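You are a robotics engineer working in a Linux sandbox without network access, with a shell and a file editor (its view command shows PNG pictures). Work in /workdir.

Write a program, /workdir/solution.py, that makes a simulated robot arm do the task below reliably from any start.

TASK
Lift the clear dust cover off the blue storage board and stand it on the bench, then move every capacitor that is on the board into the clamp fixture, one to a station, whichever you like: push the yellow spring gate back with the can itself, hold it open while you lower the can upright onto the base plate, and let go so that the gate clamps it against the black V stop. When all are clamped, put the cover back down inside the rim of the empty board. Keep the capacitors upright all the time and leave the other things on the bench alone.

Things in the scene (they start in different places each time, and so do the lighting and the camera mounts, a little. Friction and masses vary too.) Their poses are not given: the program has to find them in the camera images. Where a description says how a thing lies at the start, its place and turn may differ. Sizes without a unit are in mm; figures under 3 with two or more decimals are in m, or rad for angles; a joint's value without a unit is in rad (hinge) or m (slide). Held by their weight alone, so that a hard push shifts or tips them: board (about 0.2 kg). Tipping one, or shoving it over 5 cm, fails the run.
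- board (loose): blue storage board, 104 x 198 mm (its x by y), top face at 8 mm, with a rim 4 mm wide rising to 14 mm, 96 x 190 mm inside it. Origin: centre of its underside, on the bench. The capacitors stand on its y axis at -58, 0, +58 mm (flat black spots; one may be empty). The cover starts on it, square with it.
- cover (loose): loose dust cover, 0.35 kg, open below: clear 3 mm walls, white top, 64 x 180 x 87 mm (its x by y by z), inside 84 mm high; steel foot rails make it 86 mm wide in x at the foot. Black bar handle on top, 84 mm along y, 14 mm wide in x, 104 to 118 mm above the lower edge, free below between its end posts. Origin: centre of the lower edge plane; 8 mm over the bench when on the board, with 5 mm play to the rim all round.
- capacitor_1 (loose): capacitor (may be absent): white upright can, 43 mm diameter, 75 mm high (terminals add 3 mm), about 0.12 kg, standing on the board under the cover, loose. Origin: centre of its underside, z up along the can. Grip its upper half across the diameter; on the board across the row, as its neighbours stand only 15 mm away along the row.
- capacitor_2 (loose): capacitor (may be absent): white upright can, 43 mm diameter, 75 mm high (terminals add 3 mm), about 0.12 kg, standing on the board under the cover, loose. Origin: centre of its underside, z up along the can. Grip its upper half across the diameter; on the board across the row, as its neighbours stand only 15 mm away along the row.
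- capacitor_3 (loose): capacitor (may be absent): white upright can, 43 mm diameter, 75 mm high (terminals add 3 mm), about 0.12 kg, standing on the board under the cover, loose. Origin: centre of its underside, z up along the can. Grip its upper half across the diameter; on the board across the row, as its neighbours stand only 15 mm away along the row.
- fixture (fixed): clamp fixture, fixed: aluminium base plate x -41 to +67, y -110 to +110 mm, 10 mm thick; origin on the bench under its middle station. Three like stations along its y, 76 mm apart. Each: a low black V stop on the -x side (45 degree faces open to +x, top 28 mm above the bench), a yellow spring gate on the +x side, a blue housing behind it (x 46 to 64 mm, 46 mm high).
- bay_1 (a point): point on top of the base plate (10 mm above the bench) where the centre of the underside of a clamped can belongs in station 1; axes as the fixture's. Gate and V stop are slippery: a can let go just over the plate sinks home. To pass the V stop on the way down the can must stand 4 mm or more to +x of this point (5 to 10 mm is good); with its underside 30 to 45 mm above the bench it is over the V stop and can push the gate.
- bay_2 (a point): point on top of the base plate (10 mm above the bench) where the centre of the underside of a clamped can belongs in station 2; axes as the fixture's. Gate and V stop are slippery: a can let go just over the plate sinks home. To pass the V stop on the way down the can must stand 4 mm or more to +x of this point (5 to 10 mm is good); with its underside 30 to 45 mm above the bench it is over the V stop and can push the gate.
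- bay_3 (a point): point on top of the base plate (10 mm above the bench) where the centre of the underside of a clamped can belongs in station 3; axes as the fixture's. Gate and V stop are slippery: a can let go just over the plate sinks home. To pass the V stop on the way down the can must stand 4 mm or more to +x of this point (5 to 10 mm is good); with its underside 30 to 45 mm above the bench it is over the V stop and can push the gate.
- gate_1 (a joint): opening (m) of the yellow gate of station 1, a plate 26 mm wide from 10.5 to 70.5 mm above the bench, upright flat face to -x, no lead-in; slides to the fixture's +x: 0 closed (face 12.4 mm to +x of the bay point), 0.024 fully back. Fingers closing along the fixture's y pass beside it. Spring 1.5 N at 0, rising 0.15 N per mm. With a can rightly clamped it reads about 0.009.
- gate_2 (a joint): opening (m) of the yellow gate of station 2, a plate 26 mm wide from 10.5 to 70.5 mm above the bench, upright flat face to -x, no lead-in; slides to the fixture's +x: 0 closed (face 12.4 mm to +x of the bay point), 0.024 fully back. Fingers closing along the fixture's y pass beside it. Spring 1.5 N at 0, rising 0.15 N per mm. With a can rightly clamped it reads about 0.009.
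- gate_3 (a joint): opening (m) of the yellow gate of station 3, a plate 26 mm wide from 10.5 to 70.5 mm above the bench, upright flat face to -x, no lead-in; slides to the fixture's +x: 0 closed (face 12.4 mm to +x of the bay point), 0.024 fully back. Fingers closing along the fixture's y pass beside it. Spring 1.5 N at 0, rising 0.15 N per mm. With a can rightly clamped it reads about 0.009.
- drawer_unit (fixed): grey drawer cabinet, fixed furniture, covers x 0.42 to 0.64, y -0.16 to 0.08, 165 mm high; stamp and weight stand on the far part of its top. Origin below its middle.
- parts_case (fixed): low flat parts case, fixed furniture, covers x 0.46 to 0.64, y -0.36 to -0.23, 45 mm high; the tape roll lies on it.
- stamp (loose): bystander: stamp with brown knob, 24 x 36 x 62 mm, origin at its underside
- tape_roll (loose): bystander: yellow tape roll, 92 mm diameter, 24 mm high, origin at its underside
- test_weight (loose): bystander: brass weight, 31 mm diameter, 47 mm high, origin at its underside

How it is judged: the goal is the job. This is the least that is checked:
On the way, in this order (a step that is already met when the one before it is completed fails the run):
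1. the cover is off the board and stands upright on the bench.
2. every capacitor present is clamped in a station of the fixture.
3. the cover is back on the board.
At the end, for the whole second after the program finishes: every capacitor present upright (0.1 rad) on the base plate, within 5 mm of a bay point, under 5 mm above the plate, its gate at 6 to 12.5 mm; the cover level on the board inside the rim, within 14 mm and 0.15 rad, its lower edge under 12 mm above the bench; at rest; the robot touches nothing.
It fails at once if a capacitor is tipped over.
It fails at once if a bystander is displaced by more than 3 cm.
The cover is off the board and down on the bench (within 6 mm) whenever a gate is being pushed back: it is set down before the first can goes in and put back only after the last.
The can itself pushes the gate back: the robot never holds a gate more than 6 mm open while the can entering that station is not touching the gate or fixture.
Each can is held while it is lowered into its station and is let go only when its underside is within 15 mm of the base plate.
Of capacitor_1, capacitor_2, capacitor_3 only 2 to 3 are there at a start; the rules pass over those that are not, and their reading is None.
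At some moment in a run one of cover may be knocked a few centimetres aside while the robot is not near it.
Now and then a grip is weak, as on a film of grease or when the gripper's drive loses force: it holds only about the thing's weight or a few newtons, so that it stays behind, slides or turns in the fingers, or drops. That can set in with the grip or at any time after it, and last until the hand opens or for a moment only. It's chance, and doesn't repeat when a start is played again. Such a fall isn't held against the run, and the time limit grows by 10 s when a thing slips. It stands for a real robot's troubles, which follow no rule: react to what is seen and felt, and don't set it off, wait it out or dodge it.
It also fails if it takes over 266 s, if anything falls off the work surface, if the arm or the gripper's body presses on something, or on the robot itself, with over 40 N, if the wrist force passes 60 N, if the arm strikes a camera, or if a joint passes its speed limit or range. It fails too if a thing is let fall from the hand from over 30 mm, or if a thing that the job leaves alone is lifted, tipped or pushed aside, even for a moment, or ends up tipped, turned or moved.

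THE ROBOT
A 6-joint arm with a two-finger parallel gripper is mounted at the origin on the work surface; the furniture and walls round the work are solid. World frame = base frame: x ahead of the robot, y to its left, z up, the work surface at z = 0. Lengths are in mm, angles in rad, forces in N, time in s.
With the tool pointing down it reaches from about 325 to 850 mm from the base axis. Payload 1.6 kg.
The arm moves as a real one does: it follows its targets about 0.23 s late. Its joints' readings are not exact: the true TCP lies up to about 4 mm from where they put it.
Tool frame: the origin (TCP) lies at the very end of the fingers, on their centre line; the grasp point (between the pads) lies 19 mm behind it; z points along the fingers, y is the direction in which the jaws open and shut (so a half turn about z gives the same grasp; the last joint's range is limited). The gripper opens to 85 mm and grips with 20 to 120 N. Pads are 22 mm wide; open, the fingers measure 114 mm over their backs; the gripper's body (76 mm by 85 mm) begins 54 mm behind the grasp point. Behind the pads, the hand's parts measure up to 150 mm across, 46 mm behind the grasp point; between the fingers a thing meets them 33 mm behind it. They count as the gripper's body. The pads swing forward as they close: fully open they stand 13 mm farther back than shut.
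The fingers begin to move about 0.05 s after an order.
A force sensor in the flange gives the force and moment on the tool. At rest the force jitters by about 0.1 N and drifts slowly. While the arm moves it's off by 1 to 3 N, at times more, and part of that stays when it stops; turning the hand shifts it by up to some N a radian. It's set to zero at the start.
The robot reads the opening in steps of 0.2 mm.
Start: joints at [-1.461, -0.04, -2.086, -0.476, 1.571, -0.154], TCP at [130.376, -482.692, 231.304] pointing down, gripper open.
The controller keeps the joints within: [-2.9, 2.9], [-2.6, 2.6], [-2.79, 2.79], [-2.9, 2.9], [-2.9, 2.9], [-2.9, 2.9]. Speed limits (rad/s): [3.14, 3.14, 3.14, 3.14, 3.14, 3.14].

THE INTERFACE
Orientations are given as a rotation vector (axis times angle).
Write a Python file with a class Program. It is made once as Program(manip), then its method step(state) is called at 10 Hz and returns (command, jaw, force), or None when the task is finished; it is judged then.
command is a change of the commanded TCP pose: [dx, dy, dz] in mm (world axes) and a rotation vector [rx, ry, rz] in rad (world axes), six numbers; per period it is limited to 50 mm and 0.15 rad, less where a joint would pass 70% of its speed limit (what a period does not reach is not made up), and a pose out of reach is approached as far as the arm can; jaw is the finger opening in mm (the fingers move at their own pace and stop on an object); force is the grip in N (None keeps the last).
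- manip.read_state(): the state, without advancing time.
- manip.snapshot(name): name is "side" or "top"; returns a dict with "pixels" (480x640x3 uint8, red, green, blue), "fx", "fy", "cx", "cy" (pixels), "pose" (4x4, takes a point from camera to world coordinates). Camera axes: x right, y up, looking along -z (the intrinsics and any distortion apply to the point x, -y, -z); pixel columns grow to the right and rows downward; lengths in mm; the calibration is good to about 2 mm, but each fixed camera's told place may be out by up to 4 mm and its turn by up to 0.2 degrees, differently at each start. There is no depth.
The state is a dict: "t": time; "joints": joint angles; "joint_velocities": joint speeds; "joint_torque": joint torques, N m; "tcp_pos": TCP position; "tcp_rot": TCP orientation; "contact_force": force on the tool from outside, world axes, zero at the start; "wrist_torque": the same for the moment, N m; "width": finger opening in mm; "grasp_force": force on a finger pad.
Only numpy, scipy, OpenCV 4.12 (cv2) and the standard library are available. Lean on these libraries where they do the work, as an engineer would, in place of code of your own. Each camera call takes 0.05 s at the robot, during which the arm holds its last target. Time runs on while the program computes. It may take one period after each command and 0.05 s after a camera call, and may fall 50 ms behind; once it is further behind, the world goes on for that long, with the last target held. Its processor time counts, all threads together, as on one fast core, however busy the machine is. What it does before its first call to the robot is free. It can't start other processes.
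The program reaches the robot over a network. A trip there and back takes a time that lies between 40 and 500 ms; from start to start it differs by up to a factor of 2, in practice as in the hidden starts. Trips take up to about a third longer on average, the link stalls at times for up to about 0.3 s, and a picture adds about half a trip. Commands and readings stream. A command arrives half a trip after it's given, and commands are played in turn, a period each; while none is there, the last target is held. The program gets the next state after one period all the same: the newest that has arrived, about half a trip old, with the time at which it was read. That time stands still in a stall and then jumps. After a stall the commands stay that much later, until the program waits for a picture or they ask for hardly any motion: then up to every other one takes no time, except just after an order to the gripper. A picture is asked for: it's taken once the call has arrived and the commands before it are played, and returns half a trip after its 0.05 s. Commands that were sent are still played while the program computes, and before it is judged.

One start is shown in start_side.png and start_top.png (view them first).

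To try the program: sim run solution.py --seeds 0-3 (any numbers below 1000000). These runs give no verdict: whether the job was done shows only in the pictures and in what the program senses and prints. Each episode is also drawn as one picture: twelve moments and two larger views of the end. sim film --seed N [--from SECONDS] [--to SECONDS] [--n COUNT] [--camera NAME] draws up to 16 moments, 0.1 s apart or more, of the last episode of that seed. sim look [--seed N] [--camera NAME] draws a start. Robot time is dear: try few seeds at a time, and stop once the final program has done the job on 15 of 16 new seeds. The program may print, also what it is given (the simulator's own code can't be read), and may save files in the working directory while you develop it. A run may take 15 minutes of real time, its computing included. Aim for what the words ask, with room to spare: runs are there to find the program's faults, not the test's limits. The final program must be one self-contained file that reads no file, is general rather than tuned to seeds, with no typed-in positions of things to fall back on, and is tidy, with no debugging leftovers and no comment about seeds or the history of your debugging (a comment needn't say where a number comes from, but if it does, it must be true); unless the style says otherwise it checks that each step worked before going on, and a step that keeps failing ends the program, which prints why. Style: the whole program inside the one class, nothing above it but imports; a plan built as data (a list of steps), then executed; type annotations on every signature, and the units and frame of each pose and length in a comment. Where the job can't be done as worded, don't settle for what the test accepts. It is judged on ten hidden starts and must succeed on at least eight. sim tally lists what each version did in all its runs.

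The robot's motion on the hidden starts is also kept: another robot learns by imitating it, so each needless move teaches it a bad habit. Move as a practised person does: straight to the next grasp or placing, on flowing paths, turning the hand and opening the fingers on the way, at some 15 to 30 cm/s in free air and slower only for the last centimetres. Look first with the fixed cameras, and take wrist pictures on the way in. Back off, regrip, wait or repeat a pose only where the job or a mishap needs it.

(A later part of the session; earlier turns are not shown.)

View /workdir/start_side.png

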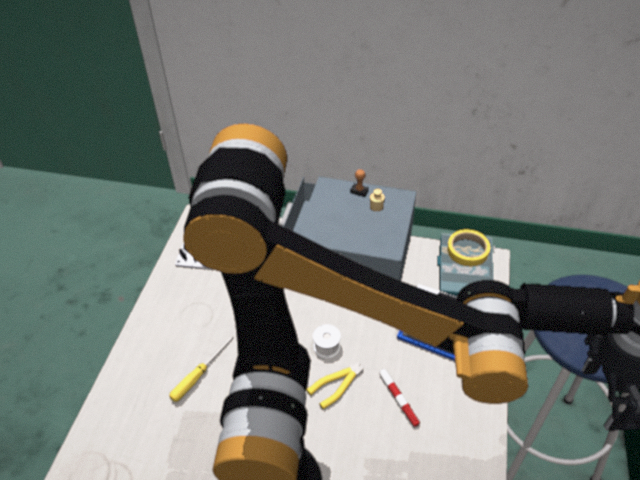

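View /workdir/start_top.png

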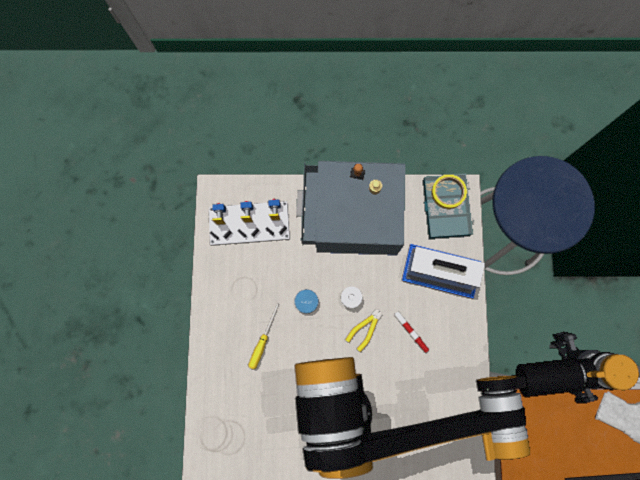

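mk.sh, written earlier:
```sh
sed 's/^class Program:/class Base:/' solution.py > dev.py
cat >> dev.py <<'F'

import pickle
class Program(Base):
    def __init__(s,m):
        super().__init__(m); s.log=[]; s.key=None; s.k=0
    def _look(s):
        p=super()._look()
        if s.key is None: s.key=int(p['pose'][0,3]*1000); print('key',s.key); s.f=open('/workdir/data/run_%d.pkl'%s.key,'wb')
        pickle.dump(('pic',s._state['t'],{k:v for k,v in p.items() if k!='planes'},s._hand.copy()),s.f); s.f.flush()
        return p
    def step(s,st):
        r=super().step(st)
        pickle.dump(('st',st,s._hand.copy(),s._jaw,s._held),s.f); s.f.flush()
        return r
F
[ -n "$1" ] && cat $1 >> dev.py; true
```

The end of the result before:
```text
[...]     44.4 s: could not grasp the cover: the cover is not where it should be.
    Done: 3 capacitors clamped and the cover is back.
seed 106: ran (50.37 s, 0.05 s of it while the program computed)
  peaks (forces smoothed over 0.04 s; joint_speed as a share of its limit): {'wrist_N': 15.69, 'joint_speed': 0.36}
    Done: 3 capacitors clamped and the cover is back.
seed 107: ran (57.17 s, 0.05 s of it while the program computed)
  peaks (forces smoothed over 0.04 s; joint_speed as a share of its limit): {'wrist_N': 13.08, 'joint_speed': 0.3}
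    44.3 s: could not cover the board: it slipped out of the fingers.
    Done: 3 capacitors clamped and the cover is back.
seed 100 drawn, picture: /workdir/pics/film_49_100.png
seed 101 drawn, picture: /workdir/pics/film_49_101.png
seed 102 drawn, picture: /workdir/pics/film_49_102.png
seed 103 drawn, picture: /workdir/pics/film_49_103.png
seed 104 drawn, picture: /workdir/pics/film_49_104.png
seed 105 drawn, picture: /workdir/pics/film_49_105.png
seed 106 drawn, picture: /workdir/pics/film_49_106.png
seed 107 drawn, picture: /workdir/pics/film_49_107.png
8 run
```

```bash
cd /workdir; cat solution.py; ls pics | tail -20; cat mk.sh
```

```bash
cd /workdir; sim film --seed 104 --from 28 --to 33.6 --n 12 --camera side
```

```text
import itertools
from typing import Any, Callable, Generator, NamedTuple, Optional, Sequence

import cv2
import numpy as np
from scipy.spatial.transform import Rotation


class Program:
    """Uncover the board, clamp its capacitors (cans) in the fixture, and cover the board again.

    Lengths are in mm, angles in rad, forces in N; the frame is the robot's base frame
    ("world") unless a comment says otherwise. Two kinds of pose are used:
      thing pose [x, y, z, yaw]: a thing's origin, in the world as the top camera sees it;
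      hand pose [x, y, z, heading, lean]: the grasp point, in the world as the arm reads it.
        The jaws close across the heading and the hand's body leans towards the heading.
    """

    Action = Generator[None, None, Any]  # yields once per control period
    Shape = list[tuple[np.ndarray, int]]  # convex parts: corners (mm, thing frame) and colour

    class Mishap(Exception):
        """A step did not work."""

    class WeakGrip(Mishap):
        """The fingers have lost their force where the held thing can be put down."""

    class Step(NamedTuple):
        name: str
        action: Callable  # returns an Action, or None if it only looks
        recovery: Callable  # run after a mishap, before the plan is made anew
        args: tuple = ()

    class Leg(NamedTuple):
        pose: np.ndarray  # hand pose at the end of the leg
        speed: float  # mm/s
        blend: float = 0.0  # mm before and after that pose over which the corner is rounded

    PERIOD = 0.1  # s
    ATTEMPTS = 5  # failures of one step that end the program
    WHITE, BLACK, BLUE, YELLOW = range(4)  # colour planes of a picture
    UP = np.array([0.0, 0.0, 1.0, 0.0, 0.0])  # raises a hand pose by 1 mm

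    # Hand and arm (mm; "behind" is along the tool's -z).
    GRASP_BEHIND_TCP = 19.0
    CAP_BEHIND_TCP, CAP_RADIUS = 270.0, 29.7  # the round orange cap on top of the wrist
    HAND_HALF_WIDTH = 70.0  # along the jaws, holding a can
    INNER_REACH = 325.0  # from the base axis
    GRIP, WEAK_GRIP = 22.0, 13.0  # N on a pad
    LEAN = 0.17  # rad: keeps the hand's body off the cabinet

    # Motion (mm/s, mm/s^2; a turn of one radian counts as TURN_LENGTH mm of path).
    FAST, NEAR, SLOW, FEEL = 270.0, 130.0, 50.0, 24.0
    ACCELERATION, TURN_LENGTH = 700.0, 200.0
    WRIST_RATE = 1.6  # rad/s, last joint
    TRAVEL_HEIGHT = 153.0  # mm, world z of the grasp point: the empty hand clears the handle
    CARRY_HEIGHT = 62.0  # mm, world z of a carried thing's underside: clears the small tools

    # The cabinet (mm, world). Its open drawer and the drawer's handle stand out on the +y side.
    CABINET_FRONT, CABINET_Y = 420.0, (-160.0, 110.0)

    # Things (mm, in each thing's own frame).
    BOARD_SIZE, BOARD_TOP, SPOTS = (104.0, 198.0), 8.0, (-58.0, 0.0, 58.0)
    COVER_FOOT, COVER_HEIGHT = (86.0, 180.0), 118.0
    HANDLE_HEIGHT, HANDLE_WIDTH = 111.0, 14.0
    CAN_HEIGHT, CAN_WIDTH = 75.0, 43.0
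    PLATE_TOP, V_STOP_TOP, STATIONS = 10.0, 28.0, (-76.0, 0.0, 76.0)

    def __init__(self, manip: Any) -> None:
        self._manip = manip
        self._state: dict = {}
        self._forces: list[np.ndarray] = []  # the last second's contact forces, N, world
        self._picture: dict = {}  # the latest picture
        self._hand = np.zeros(5)  # commanded hand pose
        self._jaw = 85.0  # commanded opening, mm
        self._held: Optional[float] = None  # width of the thing in the hand, mm
        self._hang = 0.0  # mm from the grasp point down to the held thing's underside
        self._regripping = False  # a weak grip is being dealt with
        self._offsets: dict[str, np.ndarray] = {}  # per work place: arm minus camera, mm, world
        self._fixture = self._board = self._cover = np.zeros(4)  # thing poses
        self._cans: list[np.ndarray] = []  # thing poses of the cans still to move, in turn
        self._can_count = 0  # 0 until the cover has been lifted
        self._clamped: set[float] = set()  # filled stations, by their y (mm, fixture frame)
        self._bare_bench = np.zeros(0, bool)  # grid cells where nothing lies
        self._build_shapes()
        self._script = self._run()

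    def step(self, state: dict) -> Optional[tuple[np.ndarray, float, float]]:
        """Advance the job by one period and send the resulting change of the TCP pose."""
        if not self._state:
            axes = Rotation.from_rotvec(state["tcp_rot"]).as_matrix()
            grasp = state["tcp_pos"] - self.GRASP_BEHIND_TCP * axes[:, 2]
            self._hand = np.r_[grasp, np.arctan2(axes[1, 0], axes[0, 0]), 0.0]
        self._state = state
        self._forces = self._forces[-9:] + [state["contact_force"]]
        position, attitude = self._tcp(self._hand)
        try:
            next(self._script)
        except StopIteration:
            return None
        new_position, new_attitude = self._tcp(self._hand)
        turn = (new_attitude * attitude.inv()).as_rotvec()
        return np.r_[new_position - position, turn], self._jaw, self.GRIP

    # ---------------------------------------------------------------- plan

    def _plan(self) -> list[Step]:
        """The steps that remain, as far as they are known from what has been seen."""
        cover, cans = self._recover_cover, self._recover_cans
        reach_cover = self.Step("reach the cover", self._reach_cover, cover)
        grasp_cover = self.Step("grasp the cover", self._grasp_cover, cover)
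        if not self._can_count:
            steps = [self.Step("count the cans", self._count_cans, cans)]
            if self._over_board(self._cover, self.COVER_FOOT):
                steps[:0] = [reach_cover, grasp_cover,
                             self.Step("park the cover", self._park_cover, cover)]
            return steps
        check = self.Step("see the cans clamped", self._check_clamped, cans)
        free = sorted(set(self.STATIONS) - self._clamped, key=lambda y: -self._bay(y)[1])
        steps = []
        for station in free[:len(self._cans)]:
            steps += [self.Step("reach a can", self._reach_can, cans, (station,)), check,
                      self.Step("grasp a can", self._grasp_can, cans),
                      self.Step("clamp a can", self._clamp_can, cans, (station,)),
                      self.Step("see what is left", self._review_board, cans)]
        if steps:
            steps.append(self.Step("locate the cover", self._locate_cover, cover))
        return steps + [reach_cover, check, grasp_cover,
                        self.Step("cover the board", self._replace_cover, cover)]

    def _run(self) -> Action:
        """Execute the plan; after a mishap, recover and plan again."""
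        failures: dict[str, int] = {}
        steps = [self.Step("survey the bench", self._survey, self._survey)]
        while True:
            step = steps.pop(0)
            try:
                yield from (step.action(*step.args) or ())
            except self.Mishap as mishap:
                print(f"{self._state['t']:.1f} s: could not {step.name}: {mishap}.")
                failures[step.name] = failures.get(step.name, 0) + 1
                if failures[step.name] >= self.ATTEMPTS:
                    print(f"Stopped: failed {self.ATTEMPTS} times to {step.name}.")
                    return
                if isinstance(mishap, self.WeakGrip):
                    steps[:0] = [self.Step("grip again", self._regrip, step.recovery), step]
                else:
                    steps = [self.Step("recover", step.recovery, step.recovery)]
                continue
            if step.action == self._replace_cover:
                print(f"Done: {len(self._clamped)} capacitors clamped and the cover is back.")
                return
            steps = steps or self._plan()

    # ---------------------------------------------------------------- steps

    def _survey(self) -> None:
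        """Find the fixture, the covered board and the bare parts of the bench."""
        self._look()
        self._fixture = self._find_fixture()
        self._cover = self._find_cover(self.BOARD_TOP)
        self._board = self._cover * [1, 1, 0, 1]
        self._bare_bench = self._find_bare_bench()

    def _reach_cover(self) -> Action:
        """Bring the hand over the handle and look from there."""
        above = self._handle_pose(self._cover) + 42 * self.UP
        yield from self._move(self._route(above, self.TRAVEL_HEIGHT), jaw=50.0)
        yield from self._calibrate(self._place_of(self._cover))
        if not self._can_count:  # add the part of the bench that the arm hid at the start
            grid, bearing = self._grid(0.0), np.arctan2(above[1], above[0])
            in_view = np.arctan2(grid[..., 1], grid[..., 0]) < bearing - 0.55
            self._bare_bench |= self._find_bare_bench() & in_view

    def _grasp_cover(self) -> Action:
        """Grip the handle where the latest picture shows it."""
        self._cover = self._track_cover(self._cover, 6.0)
        grasp = self._handle_pose(self._cover)
        # If it has been knocked too near the base, wider fingers draw it back as they close.
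        shortfall = max(0.0, self.INNER_REACH - np.hypot(*self._cover[:2]))
        self._jaw = min(85.0, 50.0 + 2 * shortfall)
        yield from self._move([self.Leg(grasp + 38 * self.UP, self.NEAR, 6.0),
                               self.Leg(grasp, self.NEAR)])
        yield from self._close_on(self._cover[2], self.HANDLE_WIDTH)

    def _park_cover(self) -> Action:
        """Lift the cover straight up until clear of the cans and stand it on bare bench."""
        spot = self._choose_parking()
        down = self._handle_pose(spot, self._hang)
        height = self._hang + self.BOARD_TOP + self.CAN_HEIGHT + 33  # mm, world
        yield from self._lower([
            self._lift_off(),
            self.Leg(np.r_[self._hand[:2], height, self._hand[3:]], self.FAST, 24.0),
            self.Leg(np.r_[down[:2], height, down[3:]], self.FAST, 55.0),
            self.Leg(down + 20 * self.UP, self.FAST),
            self.Leg(down - 0.5 * self.UP, self.FEEL)])
        yield from self._let_go(50.0)
        self._cover = self._track_cover(spot)

    def _count_cans(self) -> None:
        """Find the uncovered board and its cans in the latest picture."""
        self._board = self._track_board()
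        cans = self._find_cans([])
        if not 2 <= len(cans) <= len(self.SPOTS):
            raise self.Mishap(f"{len(cans)} cans are to be seen")
        self._cans, self._can_count = cans, len(cans)

    def _reach_can(self, station: float) -> Action:
        """Bring the open fingers round the next can, in the grip that suits the station."""
        grasp = self._can_grip(self._cans[0], station)
        legs = self._route(grasp + 35 * self.UP, self.TRAVEL_HEIGHT)
        yield from self._move(legs + [self.Leg(grasp, self.NEAR)], jaw=66.0)
        if self._clamped:
            self._look()
        else:
            yield  # the arm is still catching up

    def _check_clamped(self) -> None:
        """In the latest picture, every filled station must hold its can home."""
        if not all(self._is_clamped(station) for station in self._clamped):
            raise self.Mishap("one is not home")

    def _grasp_can(self) -> Action:
        """Close the fingers on the next can."""
        yield from self._close_on(self._cans[0][2], self.CAN_WIDTH)

    def _clamp_can(self, station: float) -> Action:
        """Carry the held can low to the station, push the gate back with it, lower it, let go."""
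        lean = self._hand[4]
        heading, tight = self._station_heading(station, lean), self._is_tight(station)
        aside = 12.0 if tight else 0.0  # mm along the fixture's y, to pass the drawer's handle
        gap = 7.0 if tight else 1.5  # mm over the plate; when tight, a finger is above the gate

        def at(x: float, y: float, z: float) -> np.ndarray:
            """Hand pose for the can x, y mm from the bay (fixture axes), z mm over the bench."""
            point = self._to_world(np.array([x, station + y, z + self._hang]), self._fixture)
            return np.r_[point + self._offset(self._fixture), heading, lean]

        legs = self._route(at(-60, aside, self.CARRY_HEIGHT), self._hang + self.CARRY_HEIGHT, 30.0)
        legs += [self.Leg(at(-19, aside, self.CARRY_HEIGHT), self.NEAR, 14.0),
                 self.Leg(at(-19, aside / 2, 41), self.SLOW, 6.0)]
        if "fixture" not in self._offsets:
            yield from self._lower(legs)
            yield from self._calibrate("fixture")
            legs = []
        legs.append(self.Leg(at(-11, 0, 40), self.SLOW, 4.0))
        for push in (10.0, 12.0, 13.0):  # mm past the bay point
            stop = yield from self._lower(legs + [
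                self.Leg(at(push, 0, 39), self.SLOW, 4.0),
                self.Leg(at(push, 0, 23), 1.3 * self.FEEL, 3.0),
                self.Leg(at(6, 0, self.PLATE_TOP + gap), 1.3 * self.FEEL)])
            if stop is None or stop - self._hang < self.V_STOP_TOP - 3.5:
                break
            # It stands on the V stop, perhaps because it has slid down in the fingers.
            self._hang = max(self._hang, stop - self.V_STOP_TOP)
            legs = [self.Leg(self._hand + 10 * self.UP, self.SLOW, 3.0)]
        else:
            raise self.Mishap("it does not pass the V stop")
        yield from self._let_go(58.0)
        self._cans = self._cans[1:]
        self._clamped.add(station)

    def _review_board(self) -> None:
        """In the latest picture, find the board and the cans left: a knock may move them."""
        self._board = self._track_board()
        cans = self._find_cans([can[:3] for can in self._cans])
        if len(cans) != len(self._cans):
            raise self.Mishap(f"{len(cans)} cans are to be seen instead of {len(self._cans)}")
        self._cans = cans

    def _locate_cover(self) -> None:
        """Find the parked cover in the latest picture: it may have been knocked aside."""
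        self._cover = self._find_cover(0.0)

    def _replace_cover(self) -> Action:
        """Carry the held cover to the board, line it up by eye, and lower it inside the rim."""
        seat = self._board + [0, 0, self.BOARD_TOP, 0]  # thing pose of the cover when home
        down = self._handle_pose(seat, self._hang)
        yield from self._move(self._route(down + 28 * self.UP, self._hang + 45))
        yield from self._settle()
        self._look()
        miss = self._track_cover(seat + [0, 0, 28, 0]) - seat  # mm and rad, world
        for _ in range(self.ATTEMPTS):
            down = down - [miss[0], miss[1], 0, miss[3], 0]
            stop = yield from self._lower([
                self.Leg(np.r_[down[:2], self._hand[2] - 8, down[3:]], self.SLOW, 3.0),
                self.Leg(down - 0.5 * self.UP, self.FEEL)])
            if stop is None or stop - down[2] < 3:
                break
            # It stopped high: on the rim, unless it has slid down in the fingers.
            self._look()
< truncated lines 292-588 >
...----------------- vision

    def _build_shapes(self) -> None:
        """Outline models of the things (mm, each in its own frame)."""
        def box(x: tuple, y: tuple, z: tuple) -> np.ndarray:
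            return np.array(list(itertools.product(x, y, z)), float)

        angles = np.linspace(0, 2 * np.pi, 32, endpoint=False)
        self._circle = np.column_stack([np.cos(angles), np.sin(angles), np.zeros(32)])
        top = [0, 0, self.CAN_HEIGHT]
        self._can_shape = [(self._circle * self.CAN_WIDTH / 2 + top, self.WHITE),
                           (self._circle[::4] * 3.5 + top, self.BLACK)]
        self._board_shape = [(box((-52, 52), (-99, 99), (14,)), self.BLUE)]
        self._cover_shape = [(box((-32, 32), (-90, 90), (87,)), self.WHITE),
                             (box((-7, 7), (-42, 42), (104, 118)), self.BLACK)]
        self._fixture_shape = []
        stop = box((-27.5, -21.5), (-12, 12), (self.PLATE_TOP, self.V_STOP_TOP))
        for y in self.STATIONS:
            self._fixture_shape += [
                (box((46, 64), (y - 15, y + 15), (46,)), self.BLUE),
                (box((12.4, 16.4), (y - 13, y + 13), (10.5, 70.5)), self.YELLOW),
                (self._to_world(stop, np.array([0, y, 0, -np.pi / 4])), self.BLACK),
                (self._to_world(stop, np.array([0, y, 0, np.pi / 4])), self.BLACK)]

    def _look(self) -> None:
        """Take a picture from the top camera and stack its colour planes one under the other."""
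        self._picture = dict(self._manip.snapshot("top"))
        red, green, blue = cv2.split(self._picture["pixels"].astype(np.float32))
        white = np.minimum(np.minimum(red, green), blue)
        black = -np.maximum(np.maximum(red, green), blue)
        self._picture["planes"] = np.vstack([white, black, blue - red, red - blue])

    def _project(self, points: np.ndarray) -> np.ndarray:
        """World points (mm) to pixels (column, row) of the latest picture."""
        camera = self._picture
        local = (points - camera["pose"][:3, 3]) @ camera["pose"][:3, :3]
        pixels = local[..., :2] / local[..., 2:] * [-camera["fx"], camera["fy"]]
        return (pixels + [camera["cx"], camera["cy"]]).astype(np.float32)

    def _colours(self, points: np.ndarray) -> np.ndarray:
        """Red, green and blue of the latest picture at a 2-D array of world points (mm)."""
        pixels = self._project(points)
        return cv2.remap(self._picture["pixels"], pixels, None, cv2.INTER_LINEAR).astype(np.float32)

    @staticmethod
    def _grid(z: float, pitch: float = 4.0) -> np.ndarray:
        """World points (mm), `pitch` apart, that span the bench at height z."""
        x, y = np.meshgrid(np.arange(-100, 680, pitch), np.arange(-480, 440, pitch), indexing="ij")
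        return np.dstack([x, y, np.full_like(x, z)])

    @staticmethod
    def _footprint(half_x: float, half_y: float, yaw: float) -> np.ndarray:
        """Grid cells, about the middle one, under a rectangle (half sides in mm) turned by yaw."""
        x, y = np.meshgrid(*[np.arange(-100.0, 101.0, 4.0)] * 2, indexing="ij")
        return ((np.abs(x * np.cos(yaw) + y * np.sin(yaw)) < half_x)
                & (np.abs(y * np.cos(yaw) - x * np.sin(yaw)) < half_y))

    def _outline(self, shape: Shape, pose: np.ndarray) -> tuple[np.ndarray, ...]:
        """Points on the parts' outlines (mm, thing frame), their inward normals and colours."""
        points, normals, colours = [], [], []
        for corners, colour in shape:
            pixels = self._project(self._to_world(corners, pose))
            hull = cv2.convexHull(pixels, returnPoints=False)[:, 0]
            for a, b in zip(hull, np.roll(hull, -1)):
                du, dv = pixels[b] - pixels[a]
                size = np.hypot(du, dv)
                count = max(1, round(size / 1.5))
                points += [corners[a] + (corners[b] - corners[a]) * (i + 0.5) / count
                           for i in range(count)]
                normals += [(-dv / size, du / size)] * count
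                colours += [colour] * count
        return np.array(points), np.array(normals), np.array(colours)

    def _fit(self, shape: Shape, guess: np.ndarray, reach: float,
             swing: float) -> tuple[np.ndarray, float]:
        """Best thing pose within `reach` mm and `swing` rad of a guess, from coarse to fine.

        Also returns the share of the outline along which the picture shows an edge.
        """
        pose, share = np.array(guess, float), 0.0
        planes, rows = self._picture["planes"], len(self._picture["pixels"])
        for step in (3.0, 1.0, 0.3):  # mm, and hundredths of a rad
            points, normals, colours = self._outline(shape, pose)
            count, turns = round(reach / step), round(100 * swing / step)
            line = np.arange(-count, count + 1) * step
            shifts = np.array(list(itertools.product(line, line, [0.0])))
            centre = self._to_world(points, pose).mean(axis=0)
            slides = (self._project(centre + shifts) - self._project(centre))[:, None]
            best = -np.inf
            for turned in pose + np.outer(np.arange(-turns, turns + 1), [0, 0, 0, step / 100]):
                pixels = self._project(self._to_world(points, turned))
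                pixels[:, 1] += rows * colours
                inside, outside = (cv2.remap(planes, slides + side, None, cv2.INTER_LINEAR)
                                   for side in (pixels + 0.8 * normals, pixels - 0.8 * normals))
                contrast = inside - outside
                scores = (contrast / np.sqrt(np.abs(contrast) + 20)).sum(axis=1)
                i = scores.argmax()
                if scores[i] > best:
                    best, pose = scores[i], turned + np.r_[shifts[i], 0]
                    share = float(np.mean(contrast[i] > 12))
            reach, swing = step, min(swing, step / 100)
        return pose, share

    def _calibrate(self, place: str) -> Action:
        """Look, and compare where the wrist's cap is seen with where the arm's readings put it.

        The difference (mm, world) becomes the place's offset, if the cap can be made out.
        """
        yield from self._settle()
        self._look()
        state = self._manip.read_state()
        rim = self._circle * self.CAP_RADIUS - [0, 0, self.CAP_BEHIND_TCP]
        rim = Rotation.from_rotvec(state["tcp_rot"]).apply(rim) + state["tcp_pos"]
        shift, share = self._fit([(rim, self.YELLOW)], np.zeros(4), 12.0, 0.0)
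        if share > 0.7:
            self._offsets[place] = -shift[:3]

    def _find_fixture(self) -> np.ndarray:
        """Thing pose of the fixture, starting from its three blue housings in a row."""
        red, green, blue = cv2.split(self._colours(self._grid(46.0)))
        mask = (blue - red > 0.35 * blue) & (blue > 55) & (blue > 1.2 * green)
        count, labels, stats, _ = cv2.connectedComponentsWithStats(mask.astype(np.uint8))
        grid = self._grid(0.0)
        blobs = sorted((grid[labels == i].mean(axis=0) for i in range(1, count)
                        if 15 < stats[i, cv2.CC_STAT_AREA] < 90), key=lambda blob: blob[1])
        for a, b, c in itertools.combinations(blobs, 3):
            if abs(np.linalg.norm(c - a) - 152) < 10 and np.linalg.norm((a + c) / 2 - b) < 7:
                yaw = np.arctan2(a[0] - c[0], c[1] - a[1])
                origin = self._to_world(np.array([-54.0, 0, 0]), np.r_[(a + b + c) / 3, yaw])
                pose, share = self._fit(self._fixture_shape, np.r_[origin, yaw], 6.0, 0.06)
                if share > 0.6:
                    return pose
        raise self.Mishap("the fixture is not to be seen")

    def _find_cover(self, z: float) -> np.ndarray:
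        """Thing pose of the cover, standing anywhere at height z (mm)."""
        brightness = self._colours(self._grid(z + self.HANDLE_HEIGHT)).max(axis=2)
        grid, matches = self._grid(z), []
        for yaw in np.arange(-np.pi / 2, np.pi / 2, 0.15):  # a black bar on a white field
            bar = self._footprint(6, 40, yaw)
            field = self._footprint(22, 76, yaw) & ~self._footprint(12, 50, yaw)
            response = cv2.filter2D(brightness, -1, field / field.sum() - bar / bar.sum(),
                                    borderType=cv2.BORDER_CONSTANT)
            cell = np.unravel_index(response.argmax(), response.shape)
            matches.append((response[cell], np.r_[grid[cell], yaw]))
        for _, guess in sorted(matches, key=lambda match: -match[0])[:8]:
            pose, share = self._fit(self._cover_shape, guess, 9.0, 0.12)
            if share > 0.55:
                return pose
        raise self.Mishap("the cover is not to be seen standing upright")

    def _track_cover(self, guess: np.ndarray, tolerance: float = 20.0) -> np.ndarray:
        """Thing pose of the cover, within `tolerance` mm of a guess; the arm may hide part."""
        pose, share = self._fit(self._cover_shape, guess, 18.0, 0.09)
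        if share < 0.33 or np.linalg.norm(pose - guess) > tolerance:
            raise self.Mishap("the cover is not where it should be")
        return pose

    def _track_board(self) -> np.ndarray:
        """Thing pose of the uncovered board, near where it was."""
        for reach, swing, enough in ((6.0, 0.03, 0.85), (48.0, 0.3, 0.5)):
            pose, share = self._fit(self._board_shape, self._board, reach, swing)
            if share > enough:
                return pose
        raise self.Mishap("the board is not to be seen")

    def _find_cans(self, elsewhere: list[np.ndarray]) -> list[np.ndarray]:
        """Thing poses of the upright cans on the board's spots or near other world points (mm).

        They come in the order that leaves each a free way to the fixture.
        """
        spots = self._to_world(np.array([[0, y, self.BOARD_TOP] for y in self.SPOTS]), self._board)
        cans: list[np.ndarray] = []
        for guess in [*spots, *elsewhere]:
            pose, share = self._fit(self._can_shape, self._standing_pose(guess), 9.0, 0.0)
            if share > 0.55 and all(np.linalg.norm((pose - can)[:2]) > 30 for can in cans):
                cans.append(pose)
        return sorted(cans, key=lambda can: -can[1])

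    def _spot_can_tops(self) -> list[np.ndarray]:
        """World points (mm) where the rings of a can's top seem to show."""
        grid = self._grid(self.CAN_HEIGHT + 5, 2.0)
        radius = np.hypot(*np.meshgrid(*[np.arange(-20, 21, 2.0)] * 2))
        # Brightness against radius (mm): dark centre, speckled terminals, white rim.
        rings = np.interp(radius, [0, 2, 4, 6, 11, 18, 21], [50, 85, 155, 185, 150, 205, 160])
        match = cv2.matchTemplate(self._colours(grid).min(axis=2), rings.astype(np.float32),
                                  cv2.TM_CCOEFF_NORMED, mask=(radius < 20).astype(np.float32))
        match = np.nan_to_num(match, posinf=0, neginf=0)
        peaks = (match == cv2.dilate(match, np.ones((15, 15)))) & (match > 0.64) & (match < 1)
        return list(grid[10:-10, 10:-10][peaks])

    def _standing_pose(self, point: np.ndarray) -> np.ndarray:
        """Thing pose of a can at a world point (mm): on what is there, its x a free way to grip."""
        if self._over_board(np.r_[point, 0], (1.0, 1.0)):
            return np.r_[point[:2], self.BOARD_TOP, self._board[3]]
        x, y, _ = self._to_world(point - self._fixture[:3], np.r_[0, 0, 0, -self._fixture[3]])
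        if -52 < x < 67 and abs(y) < 115:  # mm, fixture frame: over the base plate
            station = min(self.STATIONS, key=lambda station: abs(station - y))
            yaw = self._station_heading(station, -self.LEAN) + np.pi / 2
            return np.r_[point[:2], self.V_STOP_TOP if x < -2 else self.PLATE_TOP, yaw]
        return np.r_[point[:2], 0.0, np.pi / 2]

    def _is_clamped(self, station: float) -> bool:
        """Whether a can's top shows over the bay point and the gate's red knob stands out."""
        bay = self._bay(station)
        pose, share = self._fit(self._can_shape, bay, 6.0, 0.0)
        knob = np.array([[[76.0, 0, 21]]])  # mm, bay frame: only there with the gate held back
        red, green, _ = self._colours(self._to_world(knob, bay))[0, 0]
        return bool(share > 0.45 and np.linalg.norm(pose - bay) < 4.5 and red > 1.5 * green)

    def _find_bare_bench(self) -> np.ndarray:
        """Grid cells that have the bench's hue, in light or in shadow."""
        colours = np.log(cv2.blur(self._colours(self._grid(0.0)), (2, 2)) + 1)
        light = colours.mean(axis=2)
        hue = colours - light[..., None]
        bright = light > np.percentile(light, 60)
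        alike = np.linalg.norm(hue - np.median(hue[bright], axis=0), axis=2) < 0.085
        lit = light > np.median(light[bright]) - 1.0
        return cv2.medianBlur((alike & lit).astype(np.uint8), 3) > 0

    def _choose_parking(self) -> np.ndarray:
        """Thing pose for the cover on bare bench: in reach, with room round it, near the board."""
        room = 4.0 * cv2.distanceTransform(self._bare_bench.astype(np.uint8), cv2.DIST_L2, 5)
        grid = self._grid(0.0)
        allowed = ((np.hypot(grid[..., 0], grid[..., 1]) > self.INNER_REACH + 12)
                   & (grid[..., 1] < self.CABINET_Y[0] - 100))  # out of the cans' way
        distance = np.linalg.norm(grid - self._board[:3], axis=2)
        best, spot = -np.inf, None
        for turn in np.arange(-np.pi / 2, np.pi / 2, np.pi / 18):
            yaw = self._board[3] + turn
            foot = self._footprint(*np.divide(self.COVER_FOOT, 2), yaw)
            clearance = cv2.erode(room.clip(0, 30).astype(np.uint8), foot.astype(np.uint8))
            merit = clearance - 0.1 * distance - abs(turn)
            merit[~allowed | (clearance < 10)] = -np.inf
            cell = np.unravel_index(merit.argmax(), merit.shape)
            if merit[cell] > best:
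                best, spot = merit[cell], np.r_[grid[cell], yaw]
        if spot is None:
            raise self.Mishap("there is no room for it on the bench")
        return spot
film_40_9.png
film_41_9.png
film_49_100.png
film_49_101.png
film_49_102.png
film_49_103.png
film_49_104.png
film_49_105.png
film_49_106.png
film_49_107.png
look_1.png
look_2.png
look_3.png
look_4.png
part_0_4.png
part_1_4.png
part_2_1.png
part_3_1.png
part_4_6.png
part_5_9.png
sed 's/^class Program:/class Base:/' solution.py > dev.py
cat >> dev.py <<'F'

import pickle
class Program(Base):
    def __init__(s,m):
        super().__init__(m); s.log=[]; s.key=None; s.k=0
    def _look(s):
        super()._look(); p=s._picture
        if s.key is None: s.key=int(p['pose'][0,3]*1000); print('key',s.key); s.f=open('/workdir/data/run_%d.pkl'%s.key,'wb')
        pickle.dump(('pic',s._state['t'],{k:v for k,v in p.items() if k!='planes'},s._hand.copy()),s.f); s.f.flush()
    def step(s,st):
        r=super().step(st)
        pickle.dump(('st',st,s._hand.copy(),s._jaw,s._held),s.f); s.f.flush()
        return r
F
[ -n "$1" ] && cat $1 >> dev.py; true
```

```text
picture: /workdir/pics/part_6_104.png
```

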